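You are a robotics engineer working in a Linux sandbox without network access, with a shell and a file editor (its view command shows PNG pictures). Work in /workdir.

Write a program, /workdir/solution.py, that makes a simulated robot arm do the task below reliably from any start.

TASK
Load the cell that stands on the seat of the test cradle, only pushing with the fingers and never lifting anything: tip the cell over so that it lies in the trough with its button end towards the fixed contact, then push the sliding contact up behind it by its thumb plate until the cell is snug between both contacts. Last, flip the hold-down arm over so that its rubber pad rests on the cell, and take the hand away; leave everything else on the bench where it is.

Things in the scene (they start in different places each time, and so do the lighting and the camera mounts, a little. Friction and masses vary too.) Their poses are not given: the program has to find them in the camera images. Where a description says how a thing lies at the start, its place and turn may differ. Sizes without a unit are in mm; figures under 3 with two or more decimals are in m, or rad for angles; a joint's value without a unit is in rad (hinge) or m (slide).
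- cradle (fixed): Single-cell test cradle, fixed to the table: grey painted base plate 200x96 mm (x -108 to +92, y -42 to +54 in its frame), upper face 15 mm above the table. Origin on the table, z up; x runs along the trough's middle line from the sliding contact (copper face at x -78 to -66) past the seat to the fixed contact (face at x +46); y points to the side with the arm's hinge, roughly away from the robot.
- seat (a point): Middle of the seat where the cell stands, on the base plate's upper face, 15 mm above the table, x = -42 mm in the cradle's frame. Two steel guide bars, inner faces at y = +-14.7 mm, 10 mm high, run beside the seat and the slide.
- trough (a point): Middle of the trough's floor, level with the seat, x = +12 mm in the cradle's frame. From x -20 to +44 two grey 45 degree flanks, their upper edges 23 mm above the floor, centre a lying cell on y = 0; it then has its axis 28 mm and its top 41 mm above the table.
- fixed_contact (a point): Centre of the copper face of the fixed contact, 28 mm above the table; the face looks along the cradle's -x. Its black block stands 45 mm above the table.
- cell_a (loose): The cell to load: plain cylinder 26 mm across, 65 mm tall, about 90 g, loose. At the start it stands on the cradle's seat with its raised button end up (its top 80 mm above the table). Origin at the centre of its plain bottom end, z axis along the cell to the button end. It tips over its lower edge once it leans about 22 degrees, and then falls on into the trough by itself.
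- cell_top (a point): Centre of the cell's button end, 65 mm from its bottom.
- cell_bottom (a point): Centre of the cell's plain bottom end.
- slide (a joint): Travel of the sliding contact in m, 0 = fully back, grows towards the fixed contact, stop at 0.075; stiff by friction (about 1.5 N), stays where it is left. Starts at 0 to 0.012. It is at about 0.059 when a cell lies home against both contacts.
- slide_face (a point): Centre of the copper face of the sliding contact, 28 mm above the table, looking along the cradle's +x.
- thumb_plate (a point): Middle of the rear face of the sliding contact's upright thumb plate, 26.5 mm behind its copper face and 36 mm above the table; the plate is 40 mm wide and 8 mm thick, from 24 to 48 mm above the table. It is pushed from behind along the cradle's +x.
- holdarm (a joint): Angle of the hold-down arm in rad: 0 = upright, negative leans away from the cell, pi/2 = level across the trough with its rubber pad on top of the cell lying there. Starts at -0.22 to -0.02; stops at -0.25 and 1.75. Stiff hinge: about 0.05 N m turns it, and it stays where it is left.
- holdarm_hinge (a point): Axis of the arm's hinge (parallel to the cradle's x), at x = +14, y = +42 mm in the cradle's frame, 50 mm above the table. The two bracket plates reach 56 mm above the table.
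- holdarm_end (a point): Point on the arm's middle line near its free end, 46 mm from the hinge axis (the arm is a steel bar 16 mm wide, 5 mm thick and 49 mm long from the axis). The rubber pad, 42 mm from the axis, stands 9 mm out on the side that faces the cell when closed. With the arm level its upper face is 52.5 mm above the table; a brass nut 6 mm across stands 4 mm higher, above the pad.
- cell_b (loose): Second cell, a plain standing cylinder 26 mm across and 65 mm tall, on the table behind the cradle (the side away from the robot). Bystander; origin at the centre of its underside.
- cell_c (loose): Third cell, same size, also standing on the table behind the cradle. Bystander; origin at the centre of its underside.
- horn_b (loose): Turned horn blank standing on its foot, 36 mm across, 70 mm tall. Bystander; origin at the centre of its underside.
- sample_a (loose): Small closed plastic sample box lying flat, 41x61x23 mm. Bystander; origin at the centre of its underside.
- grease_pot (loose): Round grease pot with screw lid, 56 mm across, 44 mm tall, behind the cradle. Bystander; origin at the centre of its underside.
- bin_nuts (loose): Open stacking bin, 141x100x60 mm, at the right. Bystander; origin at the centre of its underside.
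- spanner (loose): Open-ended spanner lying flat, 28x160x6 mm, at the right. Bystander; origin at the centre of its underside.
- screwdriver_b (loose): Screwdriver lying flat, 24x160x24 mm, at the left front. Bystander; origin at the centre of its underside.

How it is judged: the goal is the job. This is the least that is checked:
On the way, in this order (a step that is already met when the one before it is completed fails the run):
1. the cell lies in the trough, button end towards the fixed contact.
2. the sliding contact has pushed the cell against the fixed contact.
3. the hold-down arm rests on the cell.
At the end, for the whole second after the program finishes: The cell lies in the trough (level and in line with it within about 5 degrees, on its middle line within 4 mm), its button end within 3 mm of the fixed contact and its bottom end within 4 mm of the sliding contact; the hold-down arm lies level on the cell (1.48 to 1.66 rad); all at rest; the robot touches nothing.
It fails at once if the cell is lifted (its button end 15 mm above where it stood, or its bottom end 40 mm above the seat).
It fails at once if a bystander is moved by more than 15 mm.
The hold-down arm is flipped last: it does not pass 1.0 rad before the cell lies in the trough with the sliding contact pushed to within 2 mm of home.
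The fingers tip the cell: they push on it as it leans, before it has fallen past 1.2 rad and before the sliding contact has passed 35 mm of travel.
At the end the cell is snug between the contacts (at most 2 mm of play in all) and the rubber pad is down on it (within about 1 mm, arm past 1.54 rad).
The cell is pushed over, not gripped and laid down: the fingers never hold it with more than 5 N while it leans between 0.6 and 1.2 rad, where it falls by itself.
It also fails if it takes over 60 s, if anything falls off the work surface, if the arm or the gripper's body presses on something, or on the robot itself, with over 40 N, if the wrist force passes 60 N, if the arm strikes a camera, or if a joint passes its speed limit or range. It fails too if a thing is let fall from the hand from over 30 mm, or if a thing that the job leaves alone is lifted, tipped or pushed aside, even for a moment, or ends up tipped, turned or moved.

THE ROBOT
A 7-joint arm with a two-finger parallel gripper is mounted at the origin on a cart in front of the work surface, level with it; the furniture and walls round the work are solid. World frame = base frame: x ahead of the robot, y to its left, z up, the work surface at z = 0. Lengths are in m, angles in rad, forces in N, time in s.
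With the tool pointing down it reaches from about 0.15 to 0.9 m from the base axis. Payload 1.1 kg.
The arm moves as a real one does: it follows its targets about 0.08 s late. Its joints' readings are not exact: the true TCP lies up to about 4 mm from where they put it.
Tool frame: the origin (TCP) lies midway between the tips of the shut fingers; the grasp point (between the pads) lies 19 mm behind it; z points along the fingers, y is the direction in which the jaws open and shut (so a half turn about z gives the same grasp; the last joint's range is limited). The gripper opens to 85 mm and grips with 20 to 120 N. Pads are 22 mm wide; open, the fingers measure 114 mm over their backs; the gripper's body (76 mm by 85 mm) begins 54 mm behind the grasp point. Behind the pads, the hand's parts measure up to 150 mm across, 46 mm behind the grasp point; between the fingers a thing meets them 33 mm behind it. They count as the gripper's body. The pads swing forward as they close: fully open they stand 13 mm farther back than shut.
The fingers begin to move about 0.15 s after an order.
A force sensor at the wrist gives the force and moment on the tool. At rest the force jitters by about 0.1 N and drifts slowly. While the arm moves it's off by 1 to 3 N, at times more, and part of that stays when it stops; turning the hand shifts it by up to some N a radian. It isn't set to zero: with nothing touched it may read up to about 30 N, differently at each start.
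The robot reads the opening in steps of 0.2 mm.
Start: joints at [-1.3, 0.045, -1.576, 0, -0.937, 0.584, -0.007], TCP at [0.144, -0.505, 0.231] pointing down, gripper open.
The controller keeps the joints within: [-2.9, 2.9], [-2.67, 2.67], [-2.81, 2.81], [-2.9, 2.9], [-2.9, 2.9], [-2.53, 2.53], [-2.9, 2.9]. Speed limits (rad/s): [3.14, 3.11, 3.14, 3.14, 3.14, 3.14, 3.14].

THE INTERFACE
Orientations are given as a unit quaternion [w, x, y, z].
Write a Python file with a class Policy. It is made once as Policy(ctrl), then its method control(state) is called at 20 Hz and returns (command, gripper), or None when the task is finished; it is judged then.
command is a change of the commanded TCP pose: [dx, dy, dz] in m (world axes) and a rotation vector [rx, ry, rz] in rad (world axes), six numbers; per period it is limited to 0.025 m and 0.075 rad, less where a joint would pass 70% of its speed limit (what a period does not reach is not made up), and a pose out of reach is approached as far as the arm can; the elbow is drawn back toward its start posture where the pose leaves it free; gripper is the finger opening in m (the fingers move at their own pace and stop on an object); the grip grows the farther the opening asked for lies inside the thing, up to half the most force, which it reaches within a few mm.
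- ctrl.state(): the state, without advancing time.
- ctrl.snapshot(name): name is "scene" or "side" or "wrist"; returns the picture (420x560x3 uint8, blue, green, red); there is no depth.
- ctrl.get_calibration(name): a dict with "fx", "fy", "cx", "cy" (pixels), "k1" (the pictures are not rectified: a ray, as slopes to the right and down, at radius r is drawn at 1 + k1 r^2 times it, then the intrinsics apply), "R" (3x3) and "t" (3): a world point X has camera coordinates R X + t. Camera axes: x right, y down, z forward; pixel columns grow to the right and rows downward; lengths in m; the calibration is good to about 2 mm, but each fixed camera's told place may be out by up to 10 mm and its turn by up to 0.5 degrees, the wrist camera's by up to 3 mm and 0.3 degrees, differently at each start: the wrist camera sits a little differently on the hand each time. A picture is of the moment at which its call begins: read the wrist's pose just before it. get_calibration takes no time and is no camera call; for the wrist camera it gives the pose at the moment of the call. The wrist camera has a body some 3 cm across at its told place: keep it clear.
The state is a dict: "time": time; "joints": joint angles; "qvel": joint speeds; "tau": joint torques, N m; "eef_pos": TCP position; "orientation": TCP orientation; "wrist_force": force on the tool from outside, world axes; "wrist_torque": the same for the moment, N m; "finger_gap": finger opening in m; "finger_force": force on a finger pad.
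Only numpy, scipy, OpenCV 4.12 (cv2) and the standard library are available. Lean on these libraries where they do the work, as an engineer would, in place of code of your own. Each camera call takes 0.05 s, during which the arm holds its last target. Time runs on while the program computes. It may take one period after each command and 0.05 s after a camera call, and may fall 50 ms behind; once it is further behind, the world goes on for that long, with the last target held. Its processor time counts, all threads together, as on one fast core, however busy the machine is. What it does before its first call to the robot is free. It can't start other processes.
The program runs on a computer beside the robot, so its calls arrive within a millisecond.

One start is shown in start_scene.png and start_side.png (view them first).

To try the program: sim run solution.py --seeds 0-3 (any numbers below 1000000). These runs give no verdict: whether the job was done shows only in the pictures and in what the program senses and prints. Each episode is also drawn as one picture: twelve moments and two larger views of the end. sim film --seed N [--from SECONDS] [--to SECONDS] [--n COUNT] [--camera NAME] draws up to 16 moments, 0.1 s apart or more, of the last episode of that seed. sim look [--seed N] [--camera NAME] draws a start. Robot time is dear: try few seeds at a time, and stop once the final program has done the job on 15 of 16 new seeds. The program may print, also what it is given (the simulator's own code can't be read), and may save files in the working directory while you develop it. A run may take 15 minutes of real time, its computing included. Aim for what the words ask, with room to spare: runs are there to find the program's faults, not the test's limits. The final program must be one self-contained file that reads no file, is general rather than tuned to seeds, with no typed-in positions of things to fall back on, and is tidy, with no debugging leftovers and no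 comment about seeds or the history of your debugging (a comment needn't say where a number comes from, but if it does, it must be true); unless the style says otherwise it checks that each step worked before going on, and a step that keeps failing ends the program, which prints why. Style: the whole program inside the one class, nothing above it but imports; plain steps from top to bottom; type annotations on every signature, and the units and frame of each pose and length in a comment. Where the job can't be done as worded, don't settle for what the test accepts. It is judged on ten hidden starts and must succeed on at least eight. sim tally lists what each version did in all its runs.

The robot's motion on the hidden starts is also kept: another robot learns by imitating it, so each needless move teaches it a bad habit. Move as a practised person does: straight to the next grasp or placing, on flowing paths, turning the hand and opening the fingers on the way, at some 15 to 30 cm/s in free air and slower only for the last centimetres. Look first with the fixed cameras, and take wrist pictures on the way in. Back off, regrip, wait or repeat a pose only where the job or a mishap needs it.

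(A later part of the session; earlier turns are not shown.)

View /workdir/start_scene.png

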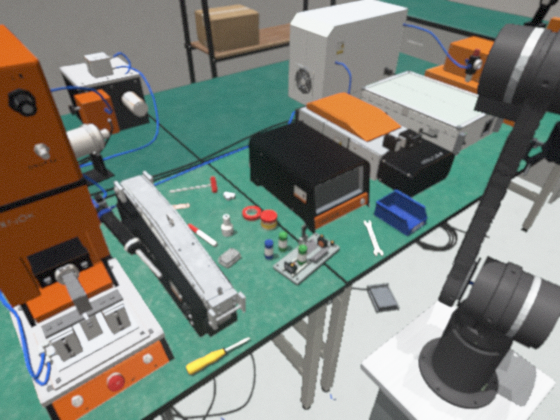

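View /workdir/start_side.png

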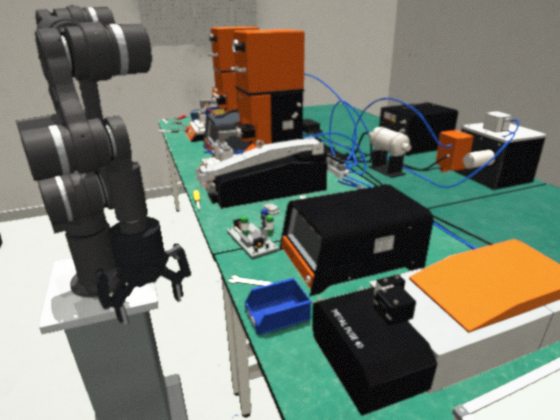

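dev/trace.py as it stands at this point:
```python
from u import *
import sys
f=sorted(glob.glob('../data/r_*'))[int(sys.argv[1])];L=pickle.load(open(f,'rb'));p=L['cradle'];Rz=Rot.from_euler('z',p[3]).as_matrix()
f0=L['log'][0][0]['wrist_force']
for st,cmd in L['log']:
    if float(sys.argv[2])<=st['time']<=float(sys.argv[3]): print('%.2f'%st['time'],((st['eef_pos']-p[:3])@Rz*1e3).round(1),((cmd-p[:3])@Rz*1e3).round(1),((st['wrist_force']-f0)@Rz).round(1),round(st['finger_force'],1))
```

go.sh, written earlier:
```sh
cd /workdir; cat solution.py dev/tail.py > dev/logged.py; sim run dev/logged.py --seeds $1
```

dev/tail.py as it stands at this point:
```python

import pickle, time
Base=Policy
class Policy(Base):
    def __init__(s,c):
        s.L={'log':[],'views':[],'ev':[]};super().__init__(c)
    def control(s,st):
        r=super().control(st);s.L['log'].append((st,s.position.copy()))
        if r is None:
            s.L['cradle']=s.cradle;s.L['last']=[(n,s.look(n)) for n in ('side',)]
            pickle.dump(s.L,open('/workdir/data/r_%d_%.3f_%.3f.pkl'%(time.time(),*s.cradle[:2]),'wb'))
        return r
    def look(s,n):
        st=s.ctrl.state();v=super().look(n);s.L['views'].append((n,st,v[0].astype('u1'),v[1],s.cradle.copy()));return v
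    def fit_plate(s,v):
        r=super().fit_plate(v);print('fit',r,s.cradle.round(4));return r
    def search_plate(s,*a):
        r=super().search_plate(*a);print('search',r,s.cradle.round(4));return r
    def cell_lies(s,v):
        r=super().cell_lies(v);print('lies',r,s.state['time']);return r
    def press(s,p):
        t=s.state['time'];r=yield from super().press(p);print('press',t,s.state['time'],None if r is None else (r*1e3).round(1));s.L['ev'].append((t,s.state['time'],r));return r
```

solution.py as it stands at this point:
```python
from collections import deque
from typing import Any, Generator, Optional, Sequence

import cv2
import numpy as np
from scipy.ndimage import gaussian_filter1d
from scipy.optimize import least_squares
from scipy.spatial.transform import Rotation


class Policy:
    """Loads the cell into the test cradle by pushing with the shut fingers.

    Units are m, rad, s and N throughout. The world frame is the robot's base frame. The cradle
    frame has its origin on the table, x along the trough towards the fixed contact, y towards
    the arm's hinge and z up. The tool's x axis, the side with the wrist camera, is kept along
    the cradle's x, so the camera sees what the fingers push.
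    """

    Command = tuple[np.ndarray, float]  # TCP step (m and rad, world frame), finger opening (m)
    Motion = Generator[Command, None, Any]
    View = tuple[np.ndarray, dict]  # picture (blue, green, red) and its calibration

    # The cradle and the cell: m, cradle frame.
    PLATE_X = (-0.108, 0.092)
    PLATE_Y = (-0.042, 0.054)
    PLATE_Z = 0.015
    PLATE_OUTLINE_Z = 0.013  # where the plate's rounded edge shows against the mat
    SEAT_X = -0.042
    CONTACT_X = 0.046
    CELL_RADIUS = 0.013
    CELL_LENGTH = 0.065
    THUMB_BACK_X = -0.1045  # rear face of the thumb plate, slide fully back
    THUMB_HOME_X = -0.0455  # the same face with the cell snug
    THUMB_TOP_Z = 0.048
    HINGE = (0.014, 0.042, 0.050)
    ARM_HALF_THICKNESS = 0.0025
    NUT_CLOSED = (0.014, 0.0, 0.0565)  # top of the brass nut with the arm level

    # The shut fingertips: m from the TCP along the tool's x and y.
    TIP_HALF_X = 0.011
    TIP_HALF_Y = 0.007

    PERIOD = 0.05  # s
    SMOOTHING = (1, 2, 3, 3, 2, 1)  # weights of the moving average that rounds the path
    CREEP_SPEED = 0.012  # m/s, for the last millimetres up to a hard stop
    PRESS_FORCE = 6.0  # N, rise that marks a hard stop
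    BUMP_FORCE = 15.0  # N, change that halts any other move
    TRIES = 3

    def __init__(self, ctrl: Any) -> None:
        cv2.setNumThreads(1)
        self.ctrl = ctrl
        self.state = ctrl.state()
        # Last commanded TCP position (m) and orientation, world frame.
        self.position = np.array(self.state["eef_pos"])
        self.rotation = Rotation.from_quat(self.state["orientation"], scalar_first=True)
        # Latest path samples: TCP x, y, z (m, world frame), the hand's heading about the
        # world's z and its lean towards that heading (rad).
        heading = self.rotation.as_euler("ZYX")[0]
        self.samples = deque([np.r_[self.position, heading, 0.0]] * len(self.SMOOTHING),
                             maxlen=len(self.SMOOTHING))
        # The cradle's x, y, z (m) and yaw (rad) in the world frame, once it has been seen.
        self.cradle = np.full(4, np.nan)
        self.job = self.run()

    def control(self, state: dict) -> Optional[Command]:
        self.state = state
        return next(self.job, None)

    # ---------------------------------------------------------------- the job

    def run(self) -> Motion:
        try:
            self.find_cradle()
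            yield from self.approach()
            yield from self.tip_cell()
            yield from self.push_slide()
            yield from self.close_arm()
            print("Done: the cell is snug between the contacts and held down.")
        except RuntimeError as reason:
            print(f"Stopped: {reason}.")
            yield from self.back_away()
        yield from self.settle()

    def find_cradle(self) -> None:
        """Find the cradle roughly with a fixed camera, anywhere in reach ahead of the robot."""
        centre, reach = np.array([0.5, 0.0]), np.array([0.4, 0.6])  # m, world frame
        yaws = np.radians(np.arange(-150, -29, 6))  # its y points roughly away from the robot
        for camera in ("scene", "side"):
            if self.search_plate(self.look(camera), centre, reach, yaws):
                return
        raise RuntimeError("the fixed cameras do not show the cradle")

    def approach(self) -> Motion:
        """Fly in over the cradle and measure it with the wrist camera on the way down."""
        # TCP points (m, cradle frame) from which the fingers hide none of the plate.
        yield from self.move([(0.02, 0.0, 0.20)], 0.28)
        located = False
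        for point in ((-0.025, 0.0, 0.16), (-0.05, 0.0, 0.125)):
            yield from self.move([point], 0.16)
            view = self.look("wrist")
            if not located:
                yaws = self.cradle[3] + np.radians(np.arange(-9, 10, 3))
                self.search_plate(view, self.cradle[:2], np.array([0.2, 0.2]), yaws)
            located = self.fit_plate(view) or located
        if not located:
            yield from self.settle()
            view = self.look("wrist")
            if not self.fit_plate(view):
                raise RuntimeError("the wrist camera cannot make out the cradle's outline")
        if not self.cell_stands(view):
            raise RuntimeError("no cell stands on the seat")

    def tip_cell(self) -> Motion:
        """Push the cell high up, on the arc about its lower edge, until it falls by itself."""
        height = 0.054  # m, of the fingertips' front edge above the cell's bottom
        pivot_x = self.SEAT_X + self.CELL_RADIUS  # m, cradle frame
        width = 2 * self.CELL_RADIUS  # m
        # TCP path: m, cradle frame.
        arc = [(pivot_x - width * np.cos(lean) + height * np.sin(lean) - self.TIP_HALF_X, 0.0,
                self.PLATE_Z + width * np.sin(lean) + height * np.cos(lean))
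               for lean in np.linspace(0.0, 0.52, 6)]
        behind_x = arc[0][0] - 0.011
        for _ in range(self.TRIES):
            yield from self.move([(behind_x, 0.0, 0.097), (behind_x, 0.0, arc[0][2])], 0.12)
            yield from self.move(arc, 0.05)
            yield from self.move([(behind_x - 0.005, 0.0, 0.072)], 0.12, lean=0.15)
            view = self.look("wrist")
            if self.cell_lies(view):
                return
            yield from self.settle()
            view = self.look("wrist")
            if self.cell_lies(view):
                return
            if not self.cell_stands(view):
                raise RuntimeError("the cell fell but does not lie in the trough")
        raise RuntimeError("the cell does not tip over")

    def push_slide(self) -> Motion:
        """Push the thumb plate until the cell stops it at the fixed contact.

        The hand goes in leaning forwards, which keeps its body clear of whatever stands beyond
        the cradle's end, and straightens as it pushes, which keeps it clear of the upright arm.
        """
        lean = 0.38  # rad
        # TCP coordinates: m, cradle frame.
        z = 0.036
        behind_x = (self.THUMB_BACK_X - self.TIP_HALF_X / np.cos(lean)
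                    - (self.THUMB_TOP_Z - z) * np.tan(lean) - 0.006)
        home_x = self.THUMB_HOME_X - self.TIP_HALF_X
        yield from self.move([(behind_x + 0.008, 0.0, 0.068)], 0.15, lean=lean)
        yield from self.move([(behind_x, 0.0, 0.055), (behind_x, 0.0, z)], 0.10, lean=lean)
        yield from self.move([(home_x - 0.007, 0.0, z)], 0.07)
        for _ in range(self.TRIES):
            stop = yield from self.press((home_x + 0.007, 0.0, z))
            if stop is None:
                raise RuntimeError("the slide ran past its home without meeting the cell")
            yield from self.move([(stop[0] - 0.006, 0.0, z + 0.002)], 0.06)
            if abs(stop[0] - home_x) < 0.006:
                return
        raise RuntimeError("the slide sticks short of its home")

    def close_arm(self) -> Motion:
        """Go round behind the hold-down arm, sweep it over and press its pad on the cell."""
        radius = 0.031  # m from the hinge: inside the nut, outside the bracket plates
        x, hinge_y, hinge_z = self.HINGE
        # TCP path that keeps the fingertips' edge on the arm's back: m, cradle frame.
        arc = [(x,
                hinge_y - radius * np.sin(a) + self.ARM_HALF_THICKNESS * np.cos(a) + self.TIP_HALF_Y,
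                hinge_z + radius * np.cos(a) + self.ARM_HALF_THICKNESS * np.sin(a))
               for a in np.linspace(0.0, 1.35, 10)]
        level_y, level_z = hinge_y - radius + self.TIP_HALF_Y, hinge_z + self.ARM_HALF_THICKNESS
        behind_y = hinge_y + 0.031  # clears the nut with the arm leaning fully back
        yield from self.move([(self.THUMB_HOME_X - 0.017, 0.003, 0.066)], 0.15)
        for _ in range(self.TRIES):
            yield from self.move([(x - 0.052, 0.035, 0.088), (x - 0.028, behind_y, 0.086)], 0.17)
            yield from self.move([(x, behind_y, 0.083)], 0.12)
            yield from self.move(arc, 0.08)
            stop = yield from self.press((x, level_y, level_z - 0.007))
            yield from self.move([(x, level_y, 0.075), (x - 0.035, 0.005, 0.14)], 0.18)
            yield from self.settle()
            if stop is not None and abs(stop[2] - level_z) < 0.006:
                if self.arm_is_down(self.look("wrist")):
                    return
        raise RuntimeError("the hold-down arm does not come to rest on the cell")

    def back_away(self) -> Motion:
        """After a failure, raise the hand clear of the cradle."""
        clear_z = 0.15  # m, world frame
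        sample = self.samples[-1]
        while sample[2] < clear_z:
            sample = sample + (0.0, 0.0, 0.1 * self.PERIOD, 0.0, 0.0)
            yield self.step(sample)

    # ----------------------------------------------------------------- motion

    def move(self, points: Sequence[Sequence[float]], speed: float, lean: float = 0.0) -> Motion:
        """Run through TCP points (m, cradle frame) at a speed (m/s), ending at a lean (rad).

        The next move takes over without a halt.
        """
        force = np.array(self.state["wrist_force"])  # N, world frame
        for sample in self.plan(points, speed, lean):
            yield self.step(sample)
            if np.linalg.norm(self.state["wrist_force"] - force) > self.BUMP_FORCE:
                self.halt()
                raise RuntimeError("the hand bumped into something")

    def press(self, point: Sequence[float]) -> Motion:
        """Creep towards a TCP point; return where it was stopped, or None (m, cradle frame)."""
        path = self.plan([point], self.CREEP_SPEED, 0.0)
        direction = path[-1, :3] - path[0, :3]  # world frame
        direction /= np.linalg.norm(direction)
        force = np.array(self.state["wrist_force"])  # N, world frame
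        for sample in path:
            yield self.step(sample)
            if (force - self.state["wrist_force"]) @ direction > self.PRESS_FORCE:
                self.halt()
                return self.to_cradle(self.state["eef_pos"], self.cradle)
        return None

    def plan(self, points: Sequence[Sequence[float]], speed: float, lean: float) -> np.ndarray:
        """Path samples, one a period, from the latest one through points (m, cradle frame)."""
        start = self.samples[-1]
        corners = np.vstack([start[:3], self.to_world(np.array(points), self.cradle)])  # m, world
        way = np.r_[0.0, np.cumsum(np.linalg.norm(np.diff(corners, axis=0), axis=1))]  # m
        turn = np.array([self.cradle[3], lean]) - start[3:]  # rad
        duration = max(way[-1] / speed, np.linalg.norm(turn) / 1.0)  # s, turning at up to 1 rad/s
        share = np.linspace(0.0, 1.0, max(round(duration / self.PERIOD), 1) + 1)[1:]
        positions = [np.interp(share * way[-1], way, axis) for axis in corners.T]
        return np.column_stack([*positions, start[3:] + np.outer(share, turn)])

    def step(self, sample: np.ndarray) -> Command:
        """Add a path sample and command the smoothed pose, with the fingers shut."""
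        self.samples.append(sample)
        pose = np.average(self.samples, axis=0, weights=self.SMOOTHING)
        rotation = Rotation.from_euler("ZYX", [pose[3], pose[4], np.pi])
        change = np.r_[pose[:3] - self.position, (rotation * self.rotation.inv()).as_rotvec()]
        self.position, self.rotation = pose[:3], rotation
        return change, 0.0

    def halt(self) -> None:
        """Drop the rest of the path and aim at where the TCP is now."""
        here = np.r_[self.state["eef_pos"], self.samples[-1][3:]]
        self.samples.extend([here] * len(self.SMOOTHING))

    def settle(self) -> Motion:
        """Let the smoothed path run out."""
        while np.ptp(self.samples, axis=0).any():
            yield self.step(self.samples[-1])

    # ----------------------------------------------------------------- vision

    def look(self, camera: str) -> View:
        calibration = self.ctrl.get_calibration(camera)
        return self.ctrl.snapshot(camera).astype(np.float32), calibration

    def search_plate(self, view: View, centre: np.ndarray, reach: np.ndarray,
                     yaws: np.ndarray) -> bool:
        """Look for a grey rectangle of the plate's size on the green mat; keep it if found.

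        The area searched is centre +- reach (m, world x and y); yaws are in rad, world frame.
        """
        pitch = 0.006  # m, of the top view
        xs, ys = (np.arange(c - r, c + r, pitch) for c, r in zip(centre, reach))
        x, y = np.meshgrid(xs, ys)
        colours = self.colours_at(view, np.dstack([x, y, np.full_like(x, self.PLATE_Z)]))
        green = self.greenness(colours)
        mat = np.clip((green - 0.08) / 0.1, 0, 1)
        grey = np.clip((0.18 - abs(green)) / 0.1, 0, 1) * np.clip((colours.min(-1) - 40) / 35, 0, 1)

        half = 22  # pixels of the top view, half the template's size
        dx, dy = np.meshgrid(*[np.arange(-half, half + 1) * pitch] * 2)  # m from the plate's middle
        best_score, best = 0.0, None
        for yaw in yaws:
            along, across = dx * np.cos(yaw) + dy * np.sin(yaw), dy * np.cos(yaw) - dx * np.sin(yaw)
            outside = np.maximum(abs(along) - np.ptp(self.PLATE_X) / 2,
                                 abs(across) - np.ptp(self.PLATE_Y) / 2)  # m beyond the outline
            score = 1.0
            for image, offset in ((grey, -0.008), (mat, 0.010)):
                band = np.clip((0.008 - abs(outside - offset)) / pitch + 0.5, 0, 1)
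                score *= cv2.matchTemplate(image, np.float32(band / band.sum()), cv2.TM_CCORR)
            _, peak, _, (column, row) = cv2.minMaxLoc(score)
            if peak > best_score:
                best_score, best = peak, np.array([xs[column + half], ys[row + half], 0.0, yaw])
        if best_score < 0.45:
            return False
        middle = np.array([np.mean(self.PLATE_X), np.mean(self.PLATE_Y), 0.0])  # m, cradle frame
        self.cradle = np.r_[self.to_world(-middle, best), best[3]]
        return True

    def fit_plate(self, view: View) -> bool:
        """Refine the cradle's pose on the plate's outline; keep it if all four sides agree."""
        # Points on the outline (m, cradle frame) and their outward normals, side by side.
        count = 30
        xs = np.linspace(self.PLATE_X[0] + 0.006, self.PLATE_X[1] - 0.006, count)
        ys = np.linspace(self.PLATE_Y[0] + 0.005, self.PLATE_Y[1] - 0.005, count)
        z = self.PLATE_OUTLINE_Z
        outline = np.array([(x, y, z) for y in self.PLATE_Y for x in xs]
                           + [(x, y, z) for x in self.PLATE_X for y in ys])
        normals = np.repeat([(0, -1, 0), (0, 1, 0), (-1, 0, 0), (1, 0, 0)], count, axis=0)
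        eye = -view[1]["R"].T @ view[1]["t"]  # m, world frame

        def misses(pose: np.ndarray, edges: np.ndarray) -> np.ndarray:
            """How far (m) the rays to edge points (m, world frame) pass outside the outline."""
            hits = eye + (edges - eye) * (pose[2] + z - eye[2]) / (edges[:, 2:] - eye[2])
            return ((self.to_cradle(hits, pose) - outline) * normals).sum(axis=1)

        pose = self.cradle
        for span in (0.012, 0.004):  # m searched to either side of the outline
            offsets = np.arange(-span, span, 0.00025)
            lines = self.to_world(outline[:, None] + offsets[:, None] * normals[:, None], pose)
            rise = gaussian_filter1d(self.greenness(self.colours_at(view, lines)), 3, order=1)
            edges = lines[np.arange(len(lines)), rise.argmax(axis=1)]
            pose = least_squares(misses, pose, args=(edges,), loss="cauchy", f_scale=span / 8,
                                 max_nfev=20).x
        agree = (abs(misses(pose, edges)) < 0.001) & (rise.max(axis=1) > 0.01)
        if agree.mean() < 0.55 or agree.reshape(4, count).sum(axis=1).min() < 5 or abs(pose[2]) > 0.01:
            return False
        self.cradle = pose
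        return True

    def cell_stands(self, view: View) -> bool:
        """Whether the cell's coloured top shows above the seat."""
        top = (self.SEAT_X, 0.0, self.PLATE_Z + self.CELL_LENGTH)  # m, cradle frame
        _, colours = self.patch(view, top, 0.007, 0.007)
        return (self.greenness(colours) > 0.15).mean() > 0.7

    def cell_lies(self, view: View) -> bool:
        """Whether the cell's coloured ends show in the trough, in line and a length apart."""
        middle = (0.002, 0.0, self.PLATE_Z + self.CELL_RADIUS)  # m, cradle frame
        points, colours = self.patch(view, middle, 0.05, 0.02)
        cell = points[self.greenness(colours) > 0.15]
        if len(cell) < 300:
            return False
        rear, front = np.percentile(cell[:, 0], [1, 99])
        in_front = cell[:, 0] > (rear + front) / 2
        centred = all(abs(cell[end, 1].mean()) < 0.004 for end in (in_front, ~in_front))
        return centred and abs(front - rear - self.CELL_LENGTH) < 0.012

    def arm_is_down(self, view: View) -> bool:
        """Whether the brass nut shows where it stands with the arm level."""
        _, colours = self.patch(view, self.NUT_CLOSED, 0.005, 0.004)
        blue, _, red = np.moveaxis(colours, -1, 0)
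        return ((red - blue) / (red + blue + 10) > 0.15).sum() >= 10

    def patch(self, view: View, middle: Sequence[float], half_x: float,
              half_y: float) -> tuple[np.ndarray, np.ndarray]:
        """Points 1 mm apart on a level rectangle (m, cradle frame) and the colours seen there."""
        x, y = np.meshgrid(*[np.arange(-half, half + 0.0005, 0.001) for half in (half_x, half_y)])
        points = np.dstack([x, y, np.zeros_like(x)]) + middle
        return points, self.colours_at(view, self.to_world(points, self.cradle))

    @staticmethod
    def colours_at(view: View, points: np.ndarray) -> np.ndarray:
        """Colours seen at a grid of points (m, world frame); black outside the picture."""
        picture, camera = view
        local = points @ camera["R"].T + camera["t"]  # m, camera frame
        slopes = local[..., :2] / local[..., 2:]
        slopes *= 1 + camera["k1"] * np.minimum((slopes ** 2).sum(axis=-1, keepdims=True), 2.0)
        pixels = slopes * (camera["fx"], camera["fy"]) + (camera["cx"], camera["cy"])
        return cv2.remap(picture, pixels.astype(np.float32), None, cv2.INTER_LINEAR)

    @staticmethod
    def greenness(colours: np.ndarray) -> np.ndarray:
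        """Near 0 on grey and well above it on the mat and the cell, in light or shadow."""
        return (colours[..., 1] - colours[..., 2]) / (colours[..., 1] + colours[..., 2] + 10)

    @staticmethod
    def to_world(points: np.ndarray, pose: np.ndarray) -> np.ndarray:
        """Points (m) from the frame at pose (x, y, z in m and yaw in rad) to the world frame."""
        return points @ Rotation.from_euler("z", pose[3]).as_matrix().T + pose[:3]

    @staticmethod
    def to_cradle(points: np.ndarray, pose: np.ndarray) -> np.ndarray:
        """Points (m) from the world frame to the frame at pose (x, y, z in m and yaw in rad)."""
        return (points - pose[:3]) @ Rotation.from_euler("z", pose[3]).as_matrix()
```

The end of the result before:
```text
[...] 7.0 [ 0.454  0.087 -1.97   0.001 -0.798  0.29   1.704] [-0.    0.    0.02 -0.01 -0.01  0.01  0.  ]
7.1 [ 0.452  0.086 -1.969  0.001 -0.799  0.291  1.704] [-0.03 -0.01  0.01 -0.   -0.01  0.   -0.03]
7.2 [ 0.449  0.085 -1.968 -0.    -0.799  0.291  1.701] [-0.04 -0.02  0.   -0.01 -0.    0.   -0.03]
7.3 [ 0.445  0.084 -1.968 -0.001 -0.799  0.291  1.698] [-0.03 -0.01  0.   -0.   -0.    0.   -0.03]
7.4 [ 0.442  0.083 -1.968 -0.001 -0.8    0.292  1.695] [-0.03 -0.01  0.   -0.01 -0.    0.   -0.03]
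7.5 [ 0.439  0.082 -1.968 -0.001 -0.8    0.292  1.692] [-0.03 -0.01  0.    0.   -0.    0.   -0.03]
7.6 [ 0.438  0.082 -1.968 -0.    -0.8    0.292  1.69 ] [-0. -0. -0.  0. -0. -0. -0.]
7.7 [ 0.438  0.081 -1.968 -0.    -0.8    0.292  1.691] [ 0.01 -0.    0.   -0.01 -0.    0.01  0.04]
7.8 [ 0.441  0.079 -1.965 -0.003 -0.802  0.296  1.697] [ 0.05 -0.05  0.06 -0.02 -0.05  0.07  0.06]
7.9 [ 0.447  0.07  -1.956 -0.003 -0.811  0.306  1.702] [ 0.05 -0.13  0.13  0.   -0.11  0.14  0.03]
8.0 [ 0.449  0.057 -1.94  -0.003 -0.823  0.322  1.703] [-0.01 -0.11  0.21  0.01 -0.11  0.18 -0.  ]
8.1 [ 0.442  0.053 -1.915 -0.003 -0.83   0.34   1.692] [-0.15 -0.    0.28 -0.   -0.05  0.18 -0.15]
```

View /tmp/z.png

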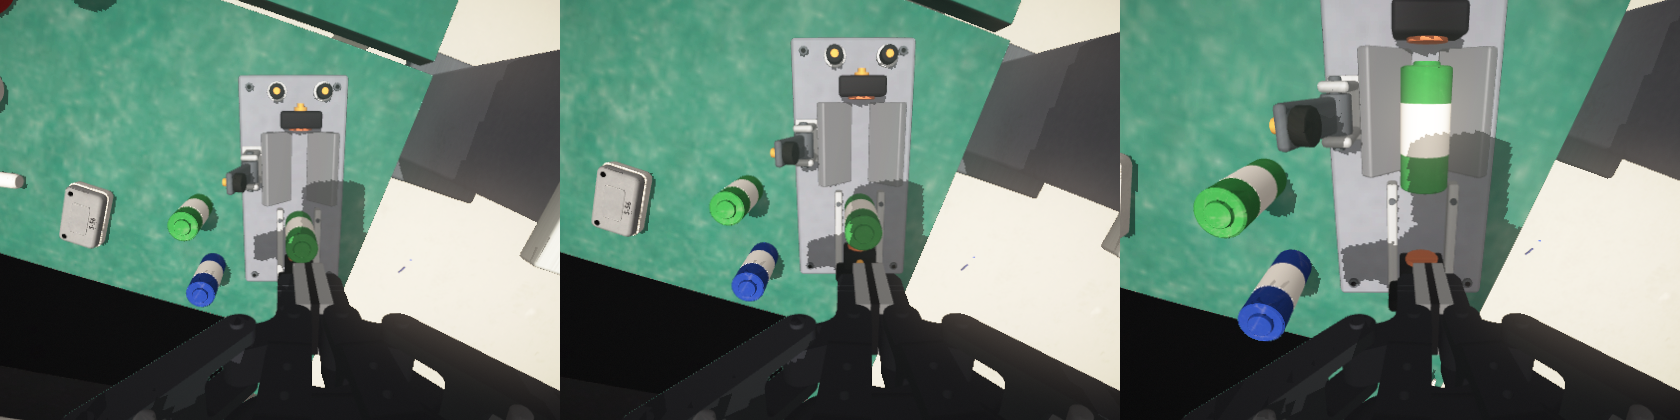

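```bash
cd /workdir; python3 - <<'E'
s=open('solution.py').read()
a=s.index("    def push_slide");b=s.index("    def close_arm")
s=s[:a]+'''    def push_slide(self) -> Motion:
        """Push the thumb plate until the cell stops it at the fixed contact.

        The hand leans forwards, which keeps its body clear of whatever stands beyond the
        cradle's end.
        """
        lean = 0.33  # rad
        z = 0.038  # m, TCP height in the cradle frame
        # How far (m) ahead of the TCP the leaning fingers meet the thumb plate's upper edge.
        ahead = self.TIP_HALF_X / np.cos(lean) + (self.THUMB_TOP_Z - z) * np.tan(lean)
        behind_x = self.THUMB_BACK_X - ahead - 0.007  # m, TCP in the cradle frame
        home_x = self.THUMB_HOME_X - ahead  # m, TCP in the cradle frame
        yield from self.move([(behind_x + 0.008, 0.0, 0.070)], 0.15, lean)
        yield from self.move([(behind_x, 0.0, 0.058), (behind_x, 0.0, z)], 0.10, lean)
        yield from self.move([(home_x - 0.005, 0.0, z)], 0.07, lean)
        for _ in range(self.TRIES):
            stop = yield from self.press((home_x + 0.008, 0.0, z), lean)
            if stop is None:
                raise RuntimeError("the slide ran past its home without meeting the cell")
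            if abs(stop[0] - home_x) < 0.006:
                yield from self.move([(stop[0] - 0.005, 0.0, z + 0.008)], 0.10, lean)
                return
        raise RuntimeError("the slide sticks short of its home")

'''+s[b:]
a=s.index("    def press");b=s.index("    def plan")
s=s[:a]+'''    def press(self, point: Sequence[float], lean: float = 0.0) -> Motion:
        """Creep towards a TCP point (m, cradle frame) at a lean (rad); ease off at a hard stop.

        Returns where the TCP was stopped (m, cradle frame), or None if it was not.
        """
        path = self.plan([point], self.CREEP_SPEED, lean)
        direction = path[-1, :3] - path[0, :3]  # world frame
        direction /= np.linalg.norm(direction)
        force = np.array(self.state["wrist_force"])  # N, world frame
        for sample in path:
            yield self.step(sample)
            if (force - self.state["wrist_force"]) @ direction > self.PRESS_FORCE:
                stop = np.array(self.state["eef_pos"])  # m, world frame
                self.halt(stop - 0.002 * direction)
                for _ in range(2):  # periods for the arm to follow
                    yield self.step(self.samples[-1])
                return self.to_cradle(stop, self.cradle)
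        return None

'''+s[b:]
a=s.index("    def halt");b=s.index("    def settle")
s=s[:a]+'''    def halt(self, position: np.ndarray) -> None:
        """Drop the rest of the smoothed path and aim at a TCP position (m, world frame)."""
        self.samples.extend([np.r_[position, self.samples[-1][3:]]] * len(self.SMOOTHING))

'''+s[b:]
s=s.replace("self.halt()",'self.halt(self.state["eef_pos"])').replace("CREEP_SPEED = 0.012","CREEP_SPEED = 0.009").replace("np.linspace(0.0, 1.35, 10)","np.linspace(0.0, 1.37, 10)")
s=s.replace("0.003, 0.066)], 0.15)","0.003, 0.066)], 0.15, 0.22)").replace("self.THUMB_HOME_X - 0.017","self.THUMB_HOME_X - 0.018")
open('solution.py','w').write(s)
t=open('dev/tail.py').read().replace("def press(s,p)","def press(s,*p)").replace("press(p)","press(*p)")
open('dev/tail.py','w').write(t)
E
sh dev/go.sh 0,3,4 || sh dev/go.sh 3-4; cd dev; python3 trace.py -3 5 20
```

```text
seed 0: ran (12.95 s)
  peaks (forces smoothed over 0.04 s; joint_speed as a share of its limit): {'wrist_N': 12.36, 'joint_speed': 0.32}
  printed:
    search True [ 0.4458  0.1682  0.     -1.885 ]
    search True [ 0.4594  0.1669  0.     -1.9373]
    fit True [ 4.5800e-01  1.6740e-01 -1.2000e-03 -1.9055e+00]
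    fit True [ 4.5820e-01  1.6750e-01 -1.2000e-03 -1.9058e+00]
    lies True 5.2
    press 6.7 7.85 [-58.7   0.3  39. ]
    press 9.7 10.75 [14.8 18.6 52.8]
    Done: the cell is snug between the contacts and held down.
seed 3: ran (12.25 s)
  peaks (forces smoothed over 0.04 s; joint_speed as a share of its limit): {'wrist_N': 12.22, 'joint_speed': 0.27}
  printed:
    search True [ 0.4189  0.0874  0.     -1.4661]
    search True [ 0.4173  0.0831  0.     -1.5184]
    fit True [ 4.2010e-01  8.0800e-02 -1.3000e-03 -1.5104e+00]
    fit True [ 4.2030e-01  8.0900e-02 -1.4000e-03 -1.5102e+00]
    lies True 4.85
    press 6.35 7.2 [-60.6   0.3  38.8]
    press 9.05 10.05 [14.4 18.3 53. ]
    Done: the cell is snug between the contacts and held down.
seed 4: ran (12.0 s)
  peaks (forces smoothed over 0.04 s; joint_speed as a share of its limit): {'wrist_N': 16.07, 'joint_speed': 0.3}
  printed:
    search True [ 0.4818  0.0902  0.     -1.885 ]
    search True [ 0.484   0.0821  0.     -1.8326]
    fit True [ 0.487   0.0831 -0.0046 -1.8591]
    fit True [ 0.4873  0.0832 -0.0048 -1.8598]
    lies True 5.0
    press 6.5 7.3 [-62.    0.6  39. ]
    press 9.15 9.85 [14.8 18.5 56.3]
    Done: the cell is snug between the contacts and held down.
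seed 0 drawn, picture: /workdir/pics/film_8_0.png
seed 3 drawn, picture: /workdir/pics/film_8_3.png
seed 4 drawn, picture: /workdir/pics/film_8_4.png
3 run
5.00 [-69.7  -1.4  74.3] [-86.2   0.   71.8] [ 1.2  0.1 -0.7] 0.0
5.05 [-75.3  -0.9  74.4] [-93.1   0.   71.4] [ 1.3  0.3 -1. ] 0.0
5.10 [-82.2  -0.8  74.6] [-100.3    0.    71. ] [ 1.8 -0.6 -0.4] 0.0
5.15 [-89.3  -0.7  74.5] [-107.2   -0.    70.3] [0.2 0.4 0.4] 0.0
5.20 [-96.4  -0.7  74.3] [-113.4    0.    69. ] [ 0.7 -0.8 -0.4] 0.0
5.25 [-103.4   -0.7   73.8] [-118.4    0.    66.7] [2.6 0.6 0.5] 0.0
5.30 [-109.8   -0.6   72.8] [-122.    -0.    63.5] [ 0.3  0.8 -1.1] 0.0
5.35 [-115.1   -0.4   71. ] [-124.4    0.    59.5] [-0.   1.   0.6] 0.0
5.40 [-119.1   -0.3   68.1] [-125.7    0.    54.9] [-0.5  0.2  0.7] 0.0
5.45 [-121.6    0.    64.3] [-126.3    0.    50.2] [0.2 0.5 0.7] 0.0
5.50 [-122.9    0.5   59.7] [-126.3   -0.    45.8] [ 0.5 -0.2 -0.6] 0.0
5.55 [-123.8    0.6   54.6] [-125.4   -0.    42.1] [ 0.6  1.2 -1.3] 0.0
5.60 [-124.4    0.3   49.5] [-123.6    0.    39.6] [-0.3  0.2 -0.3] 0.0
5.65 [-124.5   -0.2   44.9] [-120.9    0.    38.4] [-0.2  0.6  0.4] 0.0
5.70 [-124.1   -1.    41.3] [-117.6   -0.    38. ] [-1.5 -0.6  0.1] 0.0
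5.75 [-122.5   -1.6   39.1] [-114.    0.   38.] [-0.8  0.3 -0.2] 0.0
5.80 [-119.6   -1.5   38.2] [-110.4   -0.    38. ] [-0.  -0.6 -0.9] 0.0
5.85 [-116.1   -0.6   37.8] [-106.8   -0.    38. ] [ 0.1 -0.5 -0.2] 0.0
5.90 [-112.2    0.4   37.5] [-103.2    0.    38. ] [-0.7 -1.4 -0.3] 0.0
5.95 [-108.4    0.9   37.2] [-99.6  -0.   38. ] [-1.8 -1.2  2.3] 1.2
6.00 [-104.8    0.9   37.2] [-96.1  -0.   38. ] [-1.8 -2.5  1.5] 1.2
6.05 [-101.2    0.9   37.4] [-92.5   0.   38. ] [-1.2 -1.5  0.7] 0.9
6.10 [-97.7   0.8  37.6] [-88.9   0.   38. ] [-1.1 -0.1 -1. ] 0.7
6.15 [-94.2   0.8  37.8] [-85.3   0.   38. ] [-1.1 -0.6 -1.4] 0.7
6.20 [-90.7   0.8  38.1] [-81.7  -0.   38. ] [-0.7 -0.7 -1. ] 0.7
6.25 [-87.3   0.8  38.4] [-78.1  -0.   38. ] [-2.6 -0.6 -0.7] 0.7
6.30 [-83.7   0.8  38.6] [-74.5  -0.   38. ] [-2.1 -0.4 -0.9] 0.7
6.35 [-79.8   0.7  38.7] [-71.2   0.   38. ] [-3.1 -0.1 -1.9] 0.7
6.40 [-76.    0.7  38.7] [-68.4   0.   38. ] [-2.7  0.9 -2.2] 0.7
6.45 [-72.5   0.6  38.7] [-66.4   0.   38. ] [-1.1  0.5 -1.1] 0.7
6.50 [-69.3   0.6  38.8] [-65.1   0.   38. ] [-1.4 -0.  -0.6] 0.7
6.55 [-66.8   0.6  38.8] [-64.4  -0.   38. ] [-2.   0.  -1.3] 0.8
6.60 [-65.1   0.6  38.8] [-64.   0.  38.] [-1.7  0.7 -0. ] 0.8
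6.65 [-64.1   0.6  38.8] [-63.5   0.   38. ] [-2.3  0.8 -1.2] 0.8
6.70 [-63.6   0.5  38.7] [-63.1  -0.   38. ] [-2.2  0.7 -0.9] 0.8
6.75 [-63.3   0.5  38.7] [-62.6   0.   38. ] [-2.2  1.3 -0.7] 0.8
6.80 [-63.    0.5  38.7] [-62.2  -0.   38. ] [-1.8  1.2 -1. ] 0.8
6.85 [-62.6   0.4  38.7] [-61.7   0.   38. ] [-2.  1. -1.] 0.8
6.90 [-62.2   0.4  38.7] [-61.3  -0.   38. ] [-1.9  1.5 -1. ] 0.9
6.95 [-61.7   0.4  38.7] [-60.8   0.   38. ] [-2.1  1.4 -0.7] 0.9
7.00 [-61.3   0.4  38.7] [-60.4   0.   38. ] [-1.7  1.9 -0.2] 0.9
7.05 [-60.8   0.4  38.7] [-59.9   0.   38. ] [-3.9  2.3 -0. ] 1.9
7.10 [-60.6   0.3  38.8] [-62.6   0.3  38.8] [-9.1  3.6 -0.2] 4.4
7.15 [-60.5   0.3  38.8] [-62.6   0.3  38.8] [-11.3   4.5  -0.6] 5.3
7.20 [-60.8   0.2  38.8] [-62.7   0.3  39.1] [-4.7  4.2 -1.3] 2.3
7.25 [-61.   -0.2  38.9] [-63.1   0.2  40. ] [-0.3  0.7 -0.2] 0.2
7.30 [-60.9  -0.6  38.9] [-63.7   0.3  42. ] [-1.   1.  -0.8] 0.6
7.35 [-61.1  -1.1  39.2] [-64.2   0.4  45.5] [ 0.3 -0.2 -0.5] 0.0
7.40 [-61.5  -2.3  40. ] [-64.5   0.9  50.4] [ 0.4 -0.4 -1.4] 0.0
7.45 [-62.   -3.4  42. ] [-64.   2.  56.] [ 0.1 -0.5 -1. ] 0.0
7.50 [-62.3  -3.6  45.7] [-62.6   4.1  61.8] [ 0.4  1.1 -0.8] 0.0
7.55 [-62.   -3.   50.8] [-59.9   7.4  67.1] [ 0.7  0.1 -2. ] 0.0
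7.60 [-60.9  -1.1  56.8] [-56.3  12.   71.7] [ 0.2 -1.   0.1] 0.0
7.65 [-59.1   2.1  63. ] [-52.1  17.3  75.8] [ 0.3 -1.6  0.3] 0.0
7.70 [-56.4   6.7  68.7] [-47.5  23.1  79.6] [ 0.7 -0.7 -1.4] 0.0
7.75 [-52.9  12.3  74.5] [-43.   29.   82.9] [-0.4 -1.1 -0.1] 0.0
7.80 [-48.7  18.6  79.6] [-38.5  35.2  85.3] [ 2.8 -1.6  1.2] 0.0
7.85 [-44.   24.8  83.6] [-34.   41.7  86.7] [ 2.5 -1.2  0.9] 0.0
7.90 [-39.3  30.9  86.5] [-29.5  48.5  87.1] [ 0.9 -1.6  2.6] 0.0
7.95 [-34.5  36.7  88.4] [-25.1  55.4  86.9] [-0.4 -0.7  1.5] 0.0
8.00 [-29.9  42.5  89.3] [-20.6  61.9  86.5] [ 0.5 -1.3  0.3] 0.0
8.05 [-25.3  49.   89.3] [-15.8  67.1  86.1] [0.9 0.2 0.3] 0.0
8.10 [-20.8  55.7  88.9] [-10.8  70.7  85.6] [0.1 0.6 0.3] 0.0
8.15 [-16.2  61.6  88.3] [-5.5 72.4 85.1] [0.1 0.3 0.5] 0.0
8.20 [-11.8  66.2  87.6] [ 0.  73.  84.5] [ 0.7 -1.1 -0.6] 0.0
8.25 [-7.7 69.3 86.8] [ 5.1 72.7 83.9] [-1.1 -0.4 -0.3] 0.0
8.30 [-3.1 70.7 85.9] [ 9.3 71.7 83.4] [-0.8 -0.6  1.3] 0.0
8.35 [ 2.  71.3 85.7] [12.1 69.7 82.9] [0.2 0.6 0.7] 0.0
8.40 [ 7.  71.7 85.5] [13.5 66.7 82.5] [ 2.1 -0.1  1.1] 0.0
8.45 [11.1 70.5 84.5] [14.  63.  82.1] [1.  0.5 0. ] 0.0
8.50 [13.6 68.5 83.4] [14.  59.  81.7] [ 0.9  0.7 -0. ] 0.0
8.55 [14.7 65.7 82.6] [14.  55.  81.4] [-0.1  2.1  0.7] 0.8
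8.60 [14.9 62.8 82.4] [14.  51.  81.1] [-0.6  2.2  1.6] 0.7
8.65 [15.2 58.6 82.3] [14.  47.1 80.7] [-1.4  1.8  1.6] 0.7
8.70 [15.5 54.1 82.1] [14.  43.2 80. ] [-0.9  1.3  0.9] 0.7
8.75 [15.6 49.8 81.8] [14.  39.3 79. ] [-1.2  1.  -0. ] 0.7
8.80 [15.5 45.6 81.3] [14.  35.7 77.5] [-0.1  0.8 -1.1] 0.6
8.85 [15.4 41.6 80.3] [14.  32.3 75.6] [ 0.5  1.  -0.8] 0.6
8.90 [15.2 37.7 79.1] [14.  29.1 73.2] [ 2.1  1.9 -0.8] 0.7
8.95 [15.1 34.2 77.4] [14.  26.3 70.4] [1.7 1.9 0.5] 0.7
9.00 [15.  30.7 75.2] [14.  23.9 67.3] [2.  1.8 1.1] 0.9
9.05 [14.9 27.4 72.7] [14.  21.9 64.3] [0.9 1.4 1. ] 1.0
9.10 [14.8 24.4 69.6] [14.  20.5 61.5] [1.2 3.2 0.4] 0.9
9.15 [14.8 21.8 66.4] [14.  19.6 59.5] [1.1 2.7 0.3] 0.8
9.20 [14.7 20.  63.5] [14.  19.2 58.2] [0.6 1.7 0.6] 0.8
9.25 [14.6 18.9 61.4] [14.  19.  57.5] [0.6 1.1 0.8] 0.7
9.30 [14.6 18.5 60.2] [14. 19. 57.] [1.4 0.8 1.1] 0.7
9.35 [14.5 18.3 59.6] [14.  18.9 56.6] [ 1.2 -0.   0.9] 0.7
9.40 [14.5 18.3 59.3] [14.  18.9 56.1] [ 1.4 -0.7  1.4] 0.8
9.45 [14.5 18.3 58.9] [14.  18.9 55.7] [ 1.3 -1.3  1.8] 0.8
9.50 [14.5 18.3 58.3] [14.  18.8 55.2] [ 0.9 -1.1  2.2] 0.8
9.55 [14.5 18.3 57.6] [14.  18.8 54.8] [ 0.5 -1.4  2.1] 0.8
9.60 [14.5 18.3 56.9] [14.  18.8 54.3] [ 0.3 -1.6  1.9] 0.8
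9.65 [14.5 18.3 56.2] [14.  18.7 53.9] [ 0.2 -1.7  1.5] 0.8
9.70 [14.5 18.3 55.5] [14.  18.7 53.4] [ 0.3 -1.7  1.6] 0.8
9.75 [14.5 18.3 55. ] [14.  18.6 53. ] [ 0.2 -1.2  1.8] 0.8
9.80 [14.5 18.3 54.4] [14.  18.6 52.5] [ 0.5 -1.7  1.7] 0.8
9.85 [14.5 18.3 53.9] [14.  18.6 52.1] [ 0.9 -1.4  1.6] 0.8
9.90 [14.4 18.3 53.4] [14.  18.5 51.6] [ 0.8 -1.6  1.8] 0.9
9.95 [14.4 18.3 53. ] [14.4 18.5 55. ] [ 0.7 -3.1  9.4] 4.6
10.00 [14.4 18.3 53. ] [14.4 18.5 55. ] [ 0.7 -3.6 12.5] 6.3
10.05 [14.4 18.3 53. ] [14.4 18.5 55.7] [ 0.5 -3.4 10.4] 5.3
10.10 [14.4 18.3 53. ] [14.4 18.4 57.9] [ 0.6 -2.9  8.1] 4.1
10.15 [14.4 18.3 53.1] [14.1 18.2 62.1] [ 0.6 -2.5  4.2] 2.3
10.20 [14.4 18.4 53.6] [13.2 17.8 68.4] [ 0.   0.6 -0.5] 0.0
10.25 [14.5 16.7 55.8] [11.4 17.1 75.8] [ 1.1  0.4 -1.6] 0.0
10.30 [14.2 15.  60.8] [ 8.6 16.  83.7] [ 1.6 -1.2 -0.5] 0.0
10.35 [13.  14.7 68.3] [ 5.1 14.7 91.3] [ 0.5 -0.9 -1.5] 0.0
10.40 [10.7 14.9 77.4] [ 1.2 13.2 98.8] [-0.5 -0.  -1.3] 0.0
10.45 [ 7.4 15.  86.8] [ -2.9  11.7 106.3] [ 0.7 -1.5 -1.1] 0.0
10.50 [ 3.5 14.4 95.6] [ -6.9  10.2 113.8] [ 0.1 -2.   1. ] 0.0
10.55 [ -0.7  13.1 103.9] [-10.9   8.7 121.3] [-0.5 -0.3  0.6] 0.0
10.60 [ -4.9  11.5 111.7] [-14.6   7.4 128.1] [ 1.1 -0.2 -0.4] 0.0
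10.65 [ -9.    9.9 119.2] [-17.6   6.2 133.8] [ 0.1 -2.  -2.2] 0.0
10.70 [-13.    8.4 126.4] [-19.7   5.5 137.5] [ 0.   0.4 -0.5] 0.0
10.75 [-16.4   7.4 132.7] [-20.7   5.1 139.4] [-1.3  0.4 -1. ] 0.0
10.80 [-18.9   6.8 137.6] [-21.   5. 140.] [-0.7 -0.8  0.3] 0.0
10.85 [-20.5   6.4 140.5] [-21.   5. 140.] [-0.9  0.5 -0.1] 0.0
```

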